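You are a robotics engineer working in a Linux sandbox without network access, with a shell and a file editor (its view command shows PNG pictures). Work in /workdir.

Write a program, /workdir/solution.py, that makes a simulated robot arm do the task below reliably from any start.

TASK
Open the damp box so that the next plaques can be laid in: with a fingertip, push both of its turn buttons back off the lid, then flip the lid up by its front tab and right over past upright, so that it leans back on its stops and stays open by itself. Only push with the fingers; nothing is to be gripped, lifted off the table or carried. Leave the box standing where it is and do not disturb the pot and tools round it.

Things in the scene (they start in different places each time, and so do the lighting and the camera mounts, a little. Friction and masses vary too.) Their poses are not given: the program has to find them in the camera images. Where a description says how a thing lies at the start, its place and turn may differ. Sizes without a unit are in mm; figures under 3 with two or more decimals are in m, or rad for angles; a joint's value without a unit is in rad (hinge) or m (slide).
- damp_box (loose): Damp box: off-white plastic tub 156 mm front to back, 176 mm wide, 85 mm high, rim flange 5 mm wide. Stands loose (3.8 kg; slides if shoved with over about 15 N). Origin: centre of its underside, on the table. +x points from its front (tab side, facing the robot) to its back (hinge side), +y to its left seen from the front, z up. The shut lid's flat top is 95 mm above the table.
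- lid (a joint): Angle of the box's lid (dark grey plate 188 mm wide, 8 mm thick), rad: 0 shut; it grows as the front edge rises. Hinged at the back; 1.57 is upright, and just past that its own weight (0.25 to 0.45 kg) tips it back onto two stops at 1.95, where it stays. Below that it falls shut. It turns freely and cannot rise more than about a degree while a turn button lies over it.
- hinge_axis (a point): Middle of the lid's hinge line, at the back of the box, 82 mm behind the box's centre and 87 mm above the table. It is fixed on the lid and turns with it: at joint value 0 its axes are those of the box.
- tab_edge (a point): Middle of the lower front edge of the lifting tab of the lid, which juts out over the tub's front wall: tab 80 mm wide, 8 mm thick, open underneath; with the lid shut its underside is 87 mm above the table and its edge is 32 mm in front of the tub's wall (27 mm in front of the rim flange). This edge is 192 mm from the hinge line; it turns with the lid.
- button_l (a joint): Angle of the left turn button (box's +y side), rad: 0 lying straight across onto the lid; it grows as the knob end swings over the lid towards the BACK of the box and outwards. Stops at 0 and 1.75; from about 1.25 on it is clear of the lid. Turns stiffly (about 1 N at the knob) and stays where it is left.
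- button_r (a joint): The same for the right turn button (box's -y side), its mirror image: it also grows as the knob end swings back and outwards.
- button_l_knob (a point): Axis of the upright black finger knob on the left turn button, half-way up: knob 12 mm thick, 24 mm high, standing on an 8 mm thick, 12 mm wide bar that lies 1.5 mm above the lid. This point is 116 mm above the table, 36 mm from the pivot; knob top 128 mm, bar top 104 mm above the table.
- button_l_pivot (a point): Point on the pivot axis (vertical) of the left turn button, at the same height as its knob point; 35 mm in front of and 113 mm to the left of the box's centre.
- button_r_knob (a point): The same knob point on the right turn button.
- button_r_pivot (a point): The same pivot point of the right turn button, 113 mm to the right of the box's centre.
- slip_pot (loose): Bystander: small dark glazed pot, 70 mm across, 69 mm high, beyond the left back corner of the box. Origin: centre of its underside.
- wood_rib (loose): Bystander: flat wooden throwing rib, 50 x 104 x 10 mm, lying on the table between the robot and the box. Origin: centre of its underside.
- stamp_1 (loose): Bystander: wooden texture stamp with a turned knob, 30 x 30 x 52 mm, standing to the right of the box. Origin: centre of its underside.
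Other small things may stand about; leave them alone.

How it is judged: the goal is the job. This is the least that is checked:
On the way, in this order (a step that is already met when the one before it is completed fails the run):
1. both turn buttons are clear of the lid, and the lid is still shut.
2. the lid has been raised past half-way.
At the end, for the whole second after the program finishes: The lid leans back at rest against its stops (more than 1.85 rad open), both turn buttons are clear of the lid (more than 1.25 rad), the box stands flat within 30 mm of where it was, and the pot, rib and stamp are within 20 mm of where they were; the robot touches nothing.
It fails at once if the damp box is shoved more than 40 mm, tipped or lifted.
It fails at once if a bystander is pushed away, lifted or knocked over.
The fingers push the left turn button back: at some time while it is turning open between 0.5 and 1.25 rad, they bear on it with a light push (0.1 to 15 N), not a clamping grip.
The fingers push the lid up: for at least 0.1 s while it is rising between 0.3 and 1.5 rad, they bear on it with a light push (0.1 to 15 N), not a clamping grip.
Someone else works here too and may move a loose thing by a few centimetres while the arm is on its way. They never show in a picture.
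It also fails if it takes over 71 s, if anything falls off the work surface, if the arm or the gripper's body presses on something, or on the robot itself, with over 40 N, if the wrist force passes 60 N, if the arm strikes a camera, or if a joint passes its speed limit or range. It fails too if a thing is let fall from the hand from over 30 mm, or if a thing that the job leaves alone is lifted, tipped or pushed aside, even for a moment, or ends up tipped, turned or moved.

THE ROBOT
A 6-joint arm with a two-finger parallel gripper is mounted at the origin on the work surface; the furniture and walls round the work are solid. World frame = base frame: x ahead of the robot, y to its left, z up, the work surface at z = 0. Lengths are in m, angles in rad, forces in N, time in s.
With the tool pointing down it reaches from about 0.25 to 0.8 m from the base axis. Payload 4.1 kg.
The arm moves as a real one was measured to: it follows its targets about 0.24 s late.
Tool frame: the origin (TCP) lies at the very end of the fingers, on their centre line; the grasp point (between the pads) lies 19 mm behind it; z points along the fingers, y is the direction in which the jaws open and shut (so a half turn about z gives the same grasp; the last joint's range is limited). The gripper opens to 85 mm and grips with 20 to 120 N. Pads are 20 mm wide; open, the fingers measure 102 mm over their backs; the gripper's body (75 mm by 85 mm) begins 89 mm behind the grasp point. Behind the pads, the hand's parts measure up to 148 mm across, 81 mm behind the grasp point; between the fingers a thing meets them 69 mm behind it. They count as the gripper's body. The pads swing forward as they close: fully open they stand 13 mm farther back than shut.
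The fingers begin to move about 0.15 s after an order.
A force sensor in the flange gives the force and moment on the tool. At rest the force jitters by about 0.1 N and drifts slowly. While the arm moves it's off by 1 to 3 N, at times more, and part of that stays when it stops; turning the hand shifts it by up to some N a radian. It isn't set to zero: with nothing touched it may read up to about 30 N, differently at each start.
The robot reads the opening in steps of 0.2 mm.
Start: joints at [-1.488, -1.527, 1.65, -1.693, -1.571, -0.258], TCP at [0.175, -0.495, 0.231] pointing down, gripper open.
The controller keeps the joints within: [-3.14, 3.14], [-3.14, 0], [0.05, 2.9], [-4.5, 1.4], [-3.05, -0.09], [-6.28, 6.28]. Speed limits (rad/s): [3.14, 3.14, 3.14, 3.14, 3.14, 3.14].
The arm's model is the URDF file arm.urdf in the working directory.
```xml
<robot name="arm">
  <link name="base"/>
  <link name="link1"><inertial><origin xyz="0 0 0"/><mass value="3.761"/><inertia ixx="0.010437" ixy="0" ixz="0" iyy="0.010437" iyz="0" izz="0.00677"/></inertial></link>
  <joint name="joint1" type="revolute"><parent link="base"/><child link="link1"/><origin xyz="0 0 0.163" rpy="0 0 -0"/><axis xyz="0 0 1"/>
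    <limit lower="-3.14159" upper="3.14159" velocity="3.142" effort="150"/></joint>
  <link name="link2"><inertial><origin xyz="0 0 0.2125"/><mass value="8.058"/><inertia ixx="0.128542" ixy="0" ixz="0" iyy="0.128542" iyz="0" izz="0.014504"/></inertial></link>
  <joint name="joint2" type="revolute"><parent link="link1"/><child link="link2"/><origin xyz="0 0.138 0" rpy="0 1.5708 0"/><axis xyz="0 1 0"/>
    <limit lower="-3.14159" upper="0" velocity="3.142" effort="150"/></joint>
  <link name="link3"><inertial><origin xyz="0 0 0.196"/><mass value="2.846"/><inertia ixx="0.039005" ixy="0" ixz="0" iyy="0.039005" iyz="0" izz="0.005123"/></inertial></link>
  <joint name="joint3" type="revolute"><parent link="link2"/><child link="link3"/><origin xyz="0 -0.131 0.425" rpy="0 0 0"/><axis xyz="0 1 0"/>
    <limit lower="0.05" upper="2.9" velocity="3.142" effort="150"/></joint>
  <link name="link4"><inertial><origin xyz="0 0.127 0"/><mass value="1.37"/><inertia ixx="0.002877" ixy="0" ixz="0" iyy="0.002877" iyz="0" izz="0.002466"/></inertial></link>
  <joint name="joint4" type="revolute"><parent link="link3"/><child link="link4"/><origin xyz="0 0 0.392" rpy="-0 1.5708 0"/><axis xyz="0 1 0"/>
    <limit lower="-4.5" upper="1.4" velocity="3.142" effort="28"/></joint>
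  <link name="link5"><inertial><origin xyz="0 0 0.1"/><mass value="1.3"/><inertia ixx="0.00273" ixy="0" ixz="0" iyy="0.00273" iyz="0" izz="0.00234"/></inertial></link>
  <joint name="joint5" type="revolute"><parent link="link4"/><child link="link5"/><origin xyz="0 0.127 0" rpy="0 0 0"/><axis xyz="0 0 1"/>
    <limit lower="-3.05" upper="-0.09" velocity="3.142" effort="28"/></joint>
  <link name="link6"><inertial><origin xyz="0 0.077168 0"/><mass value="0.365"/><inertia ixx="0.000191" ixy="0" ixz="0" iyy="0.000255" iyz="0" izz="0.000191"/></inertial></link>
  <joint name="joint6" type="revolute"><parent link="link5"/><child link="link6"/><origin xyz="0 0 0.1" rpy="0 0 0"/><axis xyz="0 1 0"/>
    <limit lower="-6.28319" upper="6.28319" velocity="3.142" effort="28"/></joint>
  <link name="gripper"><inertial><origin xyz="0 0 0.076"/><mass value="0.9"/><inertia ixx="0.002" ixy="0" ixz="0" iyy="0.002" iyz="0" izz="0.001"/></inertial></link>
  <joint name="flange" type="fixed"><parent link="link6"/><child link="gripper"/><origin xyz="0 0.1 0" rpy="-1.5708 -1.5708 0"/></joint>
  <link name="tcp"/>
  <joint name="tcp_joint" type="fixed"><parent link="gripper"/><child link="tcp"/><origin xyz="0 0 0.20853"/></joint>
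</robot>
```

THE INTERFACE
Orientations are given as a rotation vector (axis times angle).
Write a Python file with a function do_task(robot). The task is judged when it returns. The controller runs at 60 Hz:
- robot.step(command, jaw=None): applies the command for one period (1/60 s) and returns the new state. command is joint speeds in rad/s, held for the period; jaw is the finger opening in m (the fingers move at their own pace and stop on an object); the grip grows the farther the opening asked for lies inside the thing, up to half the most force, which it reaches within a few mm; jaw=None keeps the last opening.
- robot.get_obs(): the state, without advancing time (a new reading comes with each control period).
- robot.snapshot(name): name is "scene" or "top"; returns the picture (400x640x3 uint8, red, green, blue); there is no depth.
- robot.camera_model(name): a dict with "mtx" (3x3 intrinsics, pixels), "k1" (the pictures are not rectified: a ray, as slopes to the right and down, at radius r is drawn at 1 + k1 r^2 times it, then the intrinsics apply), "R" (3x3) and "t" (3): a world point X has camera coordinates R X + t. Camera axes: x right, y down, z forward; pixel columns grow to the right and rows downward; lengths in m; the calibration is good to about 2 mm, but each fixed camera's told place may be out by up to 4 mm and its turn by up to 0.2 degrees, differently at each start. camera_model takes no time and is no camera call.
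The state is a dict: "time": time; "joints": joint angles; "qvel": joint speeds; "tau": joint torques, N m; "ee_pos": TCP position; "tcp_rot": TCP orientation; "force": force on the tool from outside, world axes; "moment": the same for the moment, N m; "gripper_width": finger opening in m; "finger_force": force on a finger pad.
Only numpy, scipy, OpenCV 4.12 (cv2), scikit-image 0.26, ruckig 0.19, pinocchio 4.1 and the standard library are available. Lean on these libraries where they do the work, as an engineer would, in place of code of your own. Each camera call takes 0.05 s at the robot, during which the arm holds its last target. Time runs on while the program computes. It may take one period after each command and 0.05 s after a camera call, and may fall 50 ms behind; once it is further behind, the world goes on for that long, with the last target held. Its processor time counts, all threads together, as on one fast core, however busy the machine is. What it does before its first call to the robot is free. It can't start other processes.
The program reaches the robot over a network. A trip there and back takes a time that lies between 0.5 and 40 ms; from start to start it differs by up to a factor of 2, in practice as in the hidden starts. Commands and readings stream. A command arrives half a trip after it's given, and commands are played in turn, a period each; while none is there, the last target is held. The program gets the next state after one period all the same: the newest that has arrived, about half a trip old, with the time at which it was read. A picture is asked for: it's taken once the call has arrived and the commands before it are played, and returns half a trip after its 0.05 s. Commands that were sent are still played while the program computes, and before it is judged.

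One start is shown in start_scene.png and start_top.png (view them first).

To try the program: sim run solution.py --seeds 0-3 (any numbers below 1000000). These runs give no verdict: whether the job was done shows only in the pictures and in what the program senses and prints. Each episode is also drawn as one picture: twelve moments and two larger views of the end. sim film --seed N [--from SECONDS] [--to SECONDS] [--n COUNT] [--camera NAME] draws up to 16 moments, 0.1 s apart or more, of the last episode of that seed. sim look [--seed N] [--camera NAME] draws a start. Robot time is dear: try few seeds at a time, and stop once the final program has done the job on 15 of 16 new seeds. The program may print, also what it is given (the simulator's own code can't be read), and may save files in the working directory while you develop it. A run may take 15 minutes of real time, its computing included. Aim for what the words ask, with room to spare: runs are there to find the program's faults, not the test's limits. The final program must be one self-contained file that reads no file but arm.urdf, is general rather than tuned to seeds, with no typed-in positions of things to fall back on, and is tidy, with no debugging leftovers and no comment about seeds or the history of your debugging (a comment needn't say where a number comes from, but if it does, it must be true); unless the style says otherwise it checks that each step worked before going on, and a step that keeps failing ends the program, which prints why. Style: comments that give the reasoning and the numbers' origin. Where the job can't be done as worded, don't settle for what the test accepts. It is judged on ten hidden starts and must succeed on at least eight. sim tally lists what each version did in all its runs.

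View /workdir/start_scene.png

View /workdir/start_top.png

```bash
cd /workdir; ls -la; sim --help; sim run --help; sim look --help; sim film --help; nproc; python -V
```

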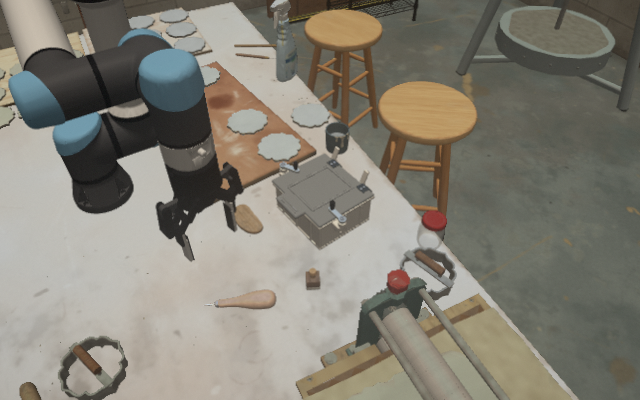

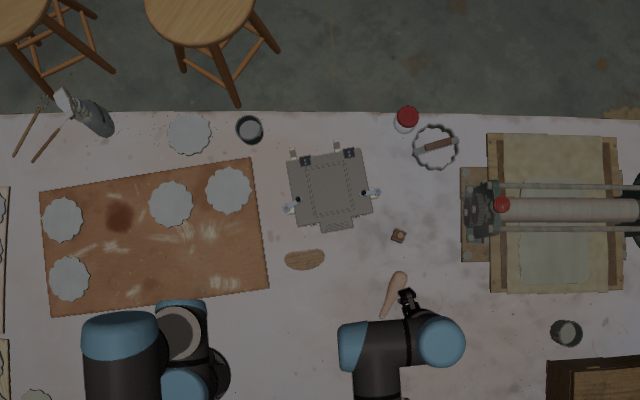

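```text
total 636
drwxr-xr-x  3 agent agent   4096 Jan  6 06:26 .
drwxr-xr-x 23 root  root    4096 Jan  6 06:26 ..
-rw-r--r--  1 agent agent   2854 Jan  1  1970 arm.urdf
drwxr-xr-x  2 agent agent   4096 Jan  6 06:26 pics
-rw-r--r--  1 agent agent 340827 Jan  1  1970 start_scene.png
-rw-r--r--  1 agent agent 288800 Jan  1  1970 start_top.png
usage: sim [-h] {run,look,film,tally} ...

positional arguments:
  {run,look,film,tally}

options:
  -h, --help            show this help message and exit
usage: sim run [-h] [--seeds SEEDS] [--film] program

positional arguments:
  program

options:
  -h, --help     show this help message and exit
  --seeds SEEDS
  --film
usage: sim look [-h] [--seed SEED] [--camera CAMERA]

options:
  -h, --help       show this help message and exit
  --seed SEED
  --camera CAMERA
usage: sim film [-h] [--seed SEED] [--from START] [--to STOP] [--n N]
                [--camera CAMERA]

options:
  -h, --help       show this help message and exit
  --seed SEED
  --from START
  --to STOP
  --n N
  --camera CAMERA
4
Python 3.13.15
```

```bash
cd /workdir; mkdir -p dev data; cat > dev/grab.py <<'E'
import numpy as np, pickle, time, os
def do_task(robot):
    d={}
    for n in ("scene","top"):
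        d[n]=robot.snapshot(n); d[n+"_cam"]=robot.camera_model(n)
    d["obs"]=robot.get_obs()
    print(d["scene_cam"],d["top_cam"],d["obs"])
    k=len([f for f in os.listdir("data") if f.startswith("g")])
    pickle.dump(d,open("data/g%d_%d.pkl"%(k,int(d["top"].sum())%10000),"wb"))
E
sim run dev/grab.py --seeds 0-3; ls data pics; sim look --seed 5; ls pics
```

```text
seed 0: ran (1.41 s)
  peaks (forces smoothed over 0.04 s; joint_speed as a share of its limit): {'wrist_N': 0.03, 'joint_speed': 0.0}
  printed:
    {'mtx': array([[483.05647376,   0.        , 313.04041079],
           [  0.        , 483.05647376, 196.03659486],
           [  0.        ,   0.        ,   1.        ]]), 'k1': -0.046212361937003524, 'R': array([[ 0.89150688, -0.45243257, -0.02280885],
           [-0.33162027, -0.61749142, -0.71325475],
           [ 0.30861541,  0.6434354 , -0.70053366]]), 't': array([-0.54982769,  0.00857566,  1.27844547])} {'mtx': array([[539.52092306,   0.        , 321.72299543],
           [  0.        , 539.52092306, 190.97437996],
           [  0.        ,   0.        ,   1.        ]]), 'k1': -0.17803102737298446, 'R': array([[ 0.00407061, -0.99998952,  0.00209356],
           [-0.9922829 , -0.00429867, -0.12392001],
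           [ 0.12392771, -0.00157298, -0.99229   ]]), 't': array([-0.30909176,  0.48204781,  1.34869437])} {'time': 0.1083, 'joints': array([-1.488084, -1.527108,  1.649604, -1.6932  , -1.570812, -0.258108]), 'qvel': array([-5.62514383e-06,  3.98449316e-04, -2.45184337e-04,  3.50791103e-04,
           -7.10795346e-04,  1.55286383e-04]), 'tau': array([ 9.97291518e-03, -2.48688884e+01, -2.29631576e+01, -2.52741720e+00,
            3.43901376e-03, -7.29207314e-03]), 'ee_pos': array([ 0.17547365, -0.49479005,  0.23116081]), 'tcp_rot': array([-2.56594165e+00,  1.81250285e+00,  1.12037587e-04]), 'force': array([  4.9060822 ,   9.25323778, -15.31502525]), 'moment': array([ 0.30002676, -0.02064529,  0.0897599 ]), 'finger_force': 0.0, 'gripper_width': 0.085408}
seed 1: ran (1.41 s)
  peaks (forces smoothed over 0.04 s; joint_speed as a share of its limit): {'wrist_N': 0.03, 'joint_speed': 0.0}
  printed:
    {'mtx': array([[483.05647376,   0.        , 313.04041079],
           [  0.        , 483.05647376, 196.03659486],
           [  0.        ,   0.        ,   1.        ]]), 'k1': -0.046212361937003524, 'R': array([[ 0.89154631, -0.45292611, -0.00176431],
           [-0.31698755, -0.62117106, -0.71670454],
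           [ 0.32351827,  0.63953455, -0.69737471]]), 't': array([-0.57464533,  0.02547427,  1.25687188])} {'mtx': array([[539.52092306,   0.        , 321.72299543],
           [  0.        , 539.52092306, 190.97437996],
           [  0.        ,   0.        ,   1.        ]]), 'k1': -0.17803102737298446, 'R': array([[-0.0193017 , -0.99979566,  0.00600759],
           [-0.99487189,  0.01860927, -0.09941637],
           [ 0.09928426, -0.00789569, -0.99502779]]), 't': array([-0.31858696,  0.45773189,  1.35510051])} {'time': 0.1083, 'joints': array([-1.488096, -1.527096,  1.649592, -1.6932  , -1.5708  , -0.25812 ]), 'qvel': array([ 2.64854848e-04, -1.34514446e-04, -3.12241822e-04, -3.18816512e-04,
           -6.72937495e-04,  3.86420652e-06]), 'tau': array([ 3.07044906e-03, -2.48766392e+01, -2.29584676e+01, -2.50605145e+00,
           -4.73920031e-03,  1.31427194e-02]), 'ee_pos': array([ 0.17547182, -0.49479692,  0.23116058]), 'tcp_rot': array([-2.56593535e+00,  1.81249840e+00,  9.75915150e-05]), 'force': array([ 1.42937891, -9.1097025 , -3.9507616 ]), 'moment': array([ 0.02083759, -0.00803074,  0.01932615]), 'finger_force': 0.0, 'gripper_width': 0.085408}
seed 2: ran (1.41 s)
  peaks (forces smoothed over 0.04 s; joint_speed as a share of its limit): {'wrist_N': 0.03, 'joint_speed': 0.0}
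  printed:
    {'mtx': array([[483.05647376,   0.        , 313.04041079],
           [  0.        , 483.05647376, 196.03659486],
           [  0.        ,   0.        ,   1.        ]]), 'k1': -0.046212361937003524, 'R': array([[ 0.89702304, -0.44196348,  0.00423651],
           [-0.30867918, -0.63330773, -0.70967492],
           [ 0.31633341,  0.63528703, -0.70451655]]), 't': array([-0.560538  , -0.0086754 ,  1.28247784])} {'mtx': array([[539.52092306,   0.        , 321.72299543],
           [  0.        , 539.52092306, 190.97437996],
           [  0.        ,   0.        ,   1.        ]]), 'k1': -0.17803102737298446, 'R': array([[-0.02895228, -0.99956378, -0.00583238],
           [-0.99242737,  0.02944141, -0.11925236],
           [ 0.11937205,  0.00233558, -0.99284685]]), 't': array([-0.30580871,  0.47608145,  1.37727876])} {'time': 0.1083, 'joints': array([-1.488096, -1.527096,  1.649616, -1.693212, -1.570788, -0.258108]), 'qvel': array([ 0.00023535,  0.00061255, -0.00018109,  0.00021275, -0.00022239,
           -0.00017758]), 'tau': array([ 6.82412316e-03, -2.48682821e+01, -2.29636630e+01, -2.52202143e+00,
            7.25158251e-03,  5.98631626e-03]), 'ee_pos': array([ 0.17547511, -0.49479178,  0.23115005]), 'tcp_rot': array([-2.56591066e+00,  1.81250405e+00,  9.52567467e-05]), 'force': array([ -0.48729661,  -3.43286378, -13.18241359]), 'moment': array([ 0.07213932, -0.20227404,  0.04924521]), 'finger_force': 0.0, 'gripper_width': 0.085408}
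seed 3: ran (1.41 s)
  peaks (forces smoothed over 0.04 s; joint_speed as a share of its limit): {'wrist_N': 0.03, 'joint_speed': 0.0}
  printed:
    {'mtx': array([[483.05647376,   0.        , 313.04041079],
           [  0.        , 483.05647376, 196.03659486],
           [  0.        ,   0.        ,   1.        ]]), 'k1': -0.046212361937003524, 'R': array([[ 0.91016259, -0.41379869,  0.01935702],
           [-0.27583343, -0.64024161, -0.71694254],
           [ 0.30906305,  0.64719497, -0.69686348]]), 't': array([-5.48841898e-01, -4.86473935e-05,  1.28185084e+00])} {'mtx': array([[539.52092306,   0.        , 321.72299543],
           [  0.        , 539.52092306, 190.97437996],
           [  0.        ,   0.        ,   1.        ]]), 'k1': -0.17803102737298446, 'R': array([[-0.01252963, -0.99990855, -0.00508996],
           [-0.99419996,  0.01300154, -0.10675863],
           [ 0.10681504,  0.00372279, -0.99427194]]), 't': array([-0.31227025,  0.46843473,  1.37722476])} {'time': 0.1083, 'joints': array([-1.488096, -1.527096,  1.649616, -1.693224, -1.5708  , -0.258084]), 'qvel': array([ 0.00040362, -0.00014369, -0.00049531,  0.00023404, -0.00025426,
           -0.0003827 ]), 'tau': array([-1.21532146e-02, -2.48630550e+01, -2.29613812e+01, -2.52105607e+00,
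            5.32871968e-03, -2.71493217e-03]), 'ee_pos': array([ 0.17547172, -0.49479578,  0.23115125]), 'tcp_rot': array([-2.56590272e+00,  1.81254459e+00,  9.75934487e-05]), 'force': array([4.49254894, 0.23624526, 0.71847348]), 'moment': array([-0.01324847, -0.05491076,  0.03318674]), 'finger_force': 0.0, 'gripper_width': 0.085408}
4 run
data:
g0_8732.pkl
g1_2654.pkl
g2_7956.pkl
g3_4700.pkl

pics:
picture: /workdir/pics/look_1.png
look_1.png
```

```bash
cd /workdir; cat > dev/crop.py <<'E'
import pickle,glob,cv2,numpy as np
rows=[]
for f in sorted(glob.glob("data/g*.pkl")):
    d=pickle.load(open(f,"rb"))
    a=d["top"][120:260,260:420]; b=d["scene"][130:270,240:400]
    a=np.clip(a*1.6,0,255).astype(np.uint8)
    rows.append(np.hstack([cv2.resize(x,None,fx=5,fy=5,interpolation=cv2.INTER_CUBIC) for x in (a,b)]))
cv2.imwrite("pics/c0.png",np.vstack(rows[:2])[...,::-1]);cv2.imwrite("pics/c1.png",np.vstack(rows[2:])[...,::-1])
E
python dev/crop.py
```

View /workdir/pics/c0.png

View /workdir/pics/c1.png

View /workdir/pics/look_1.png

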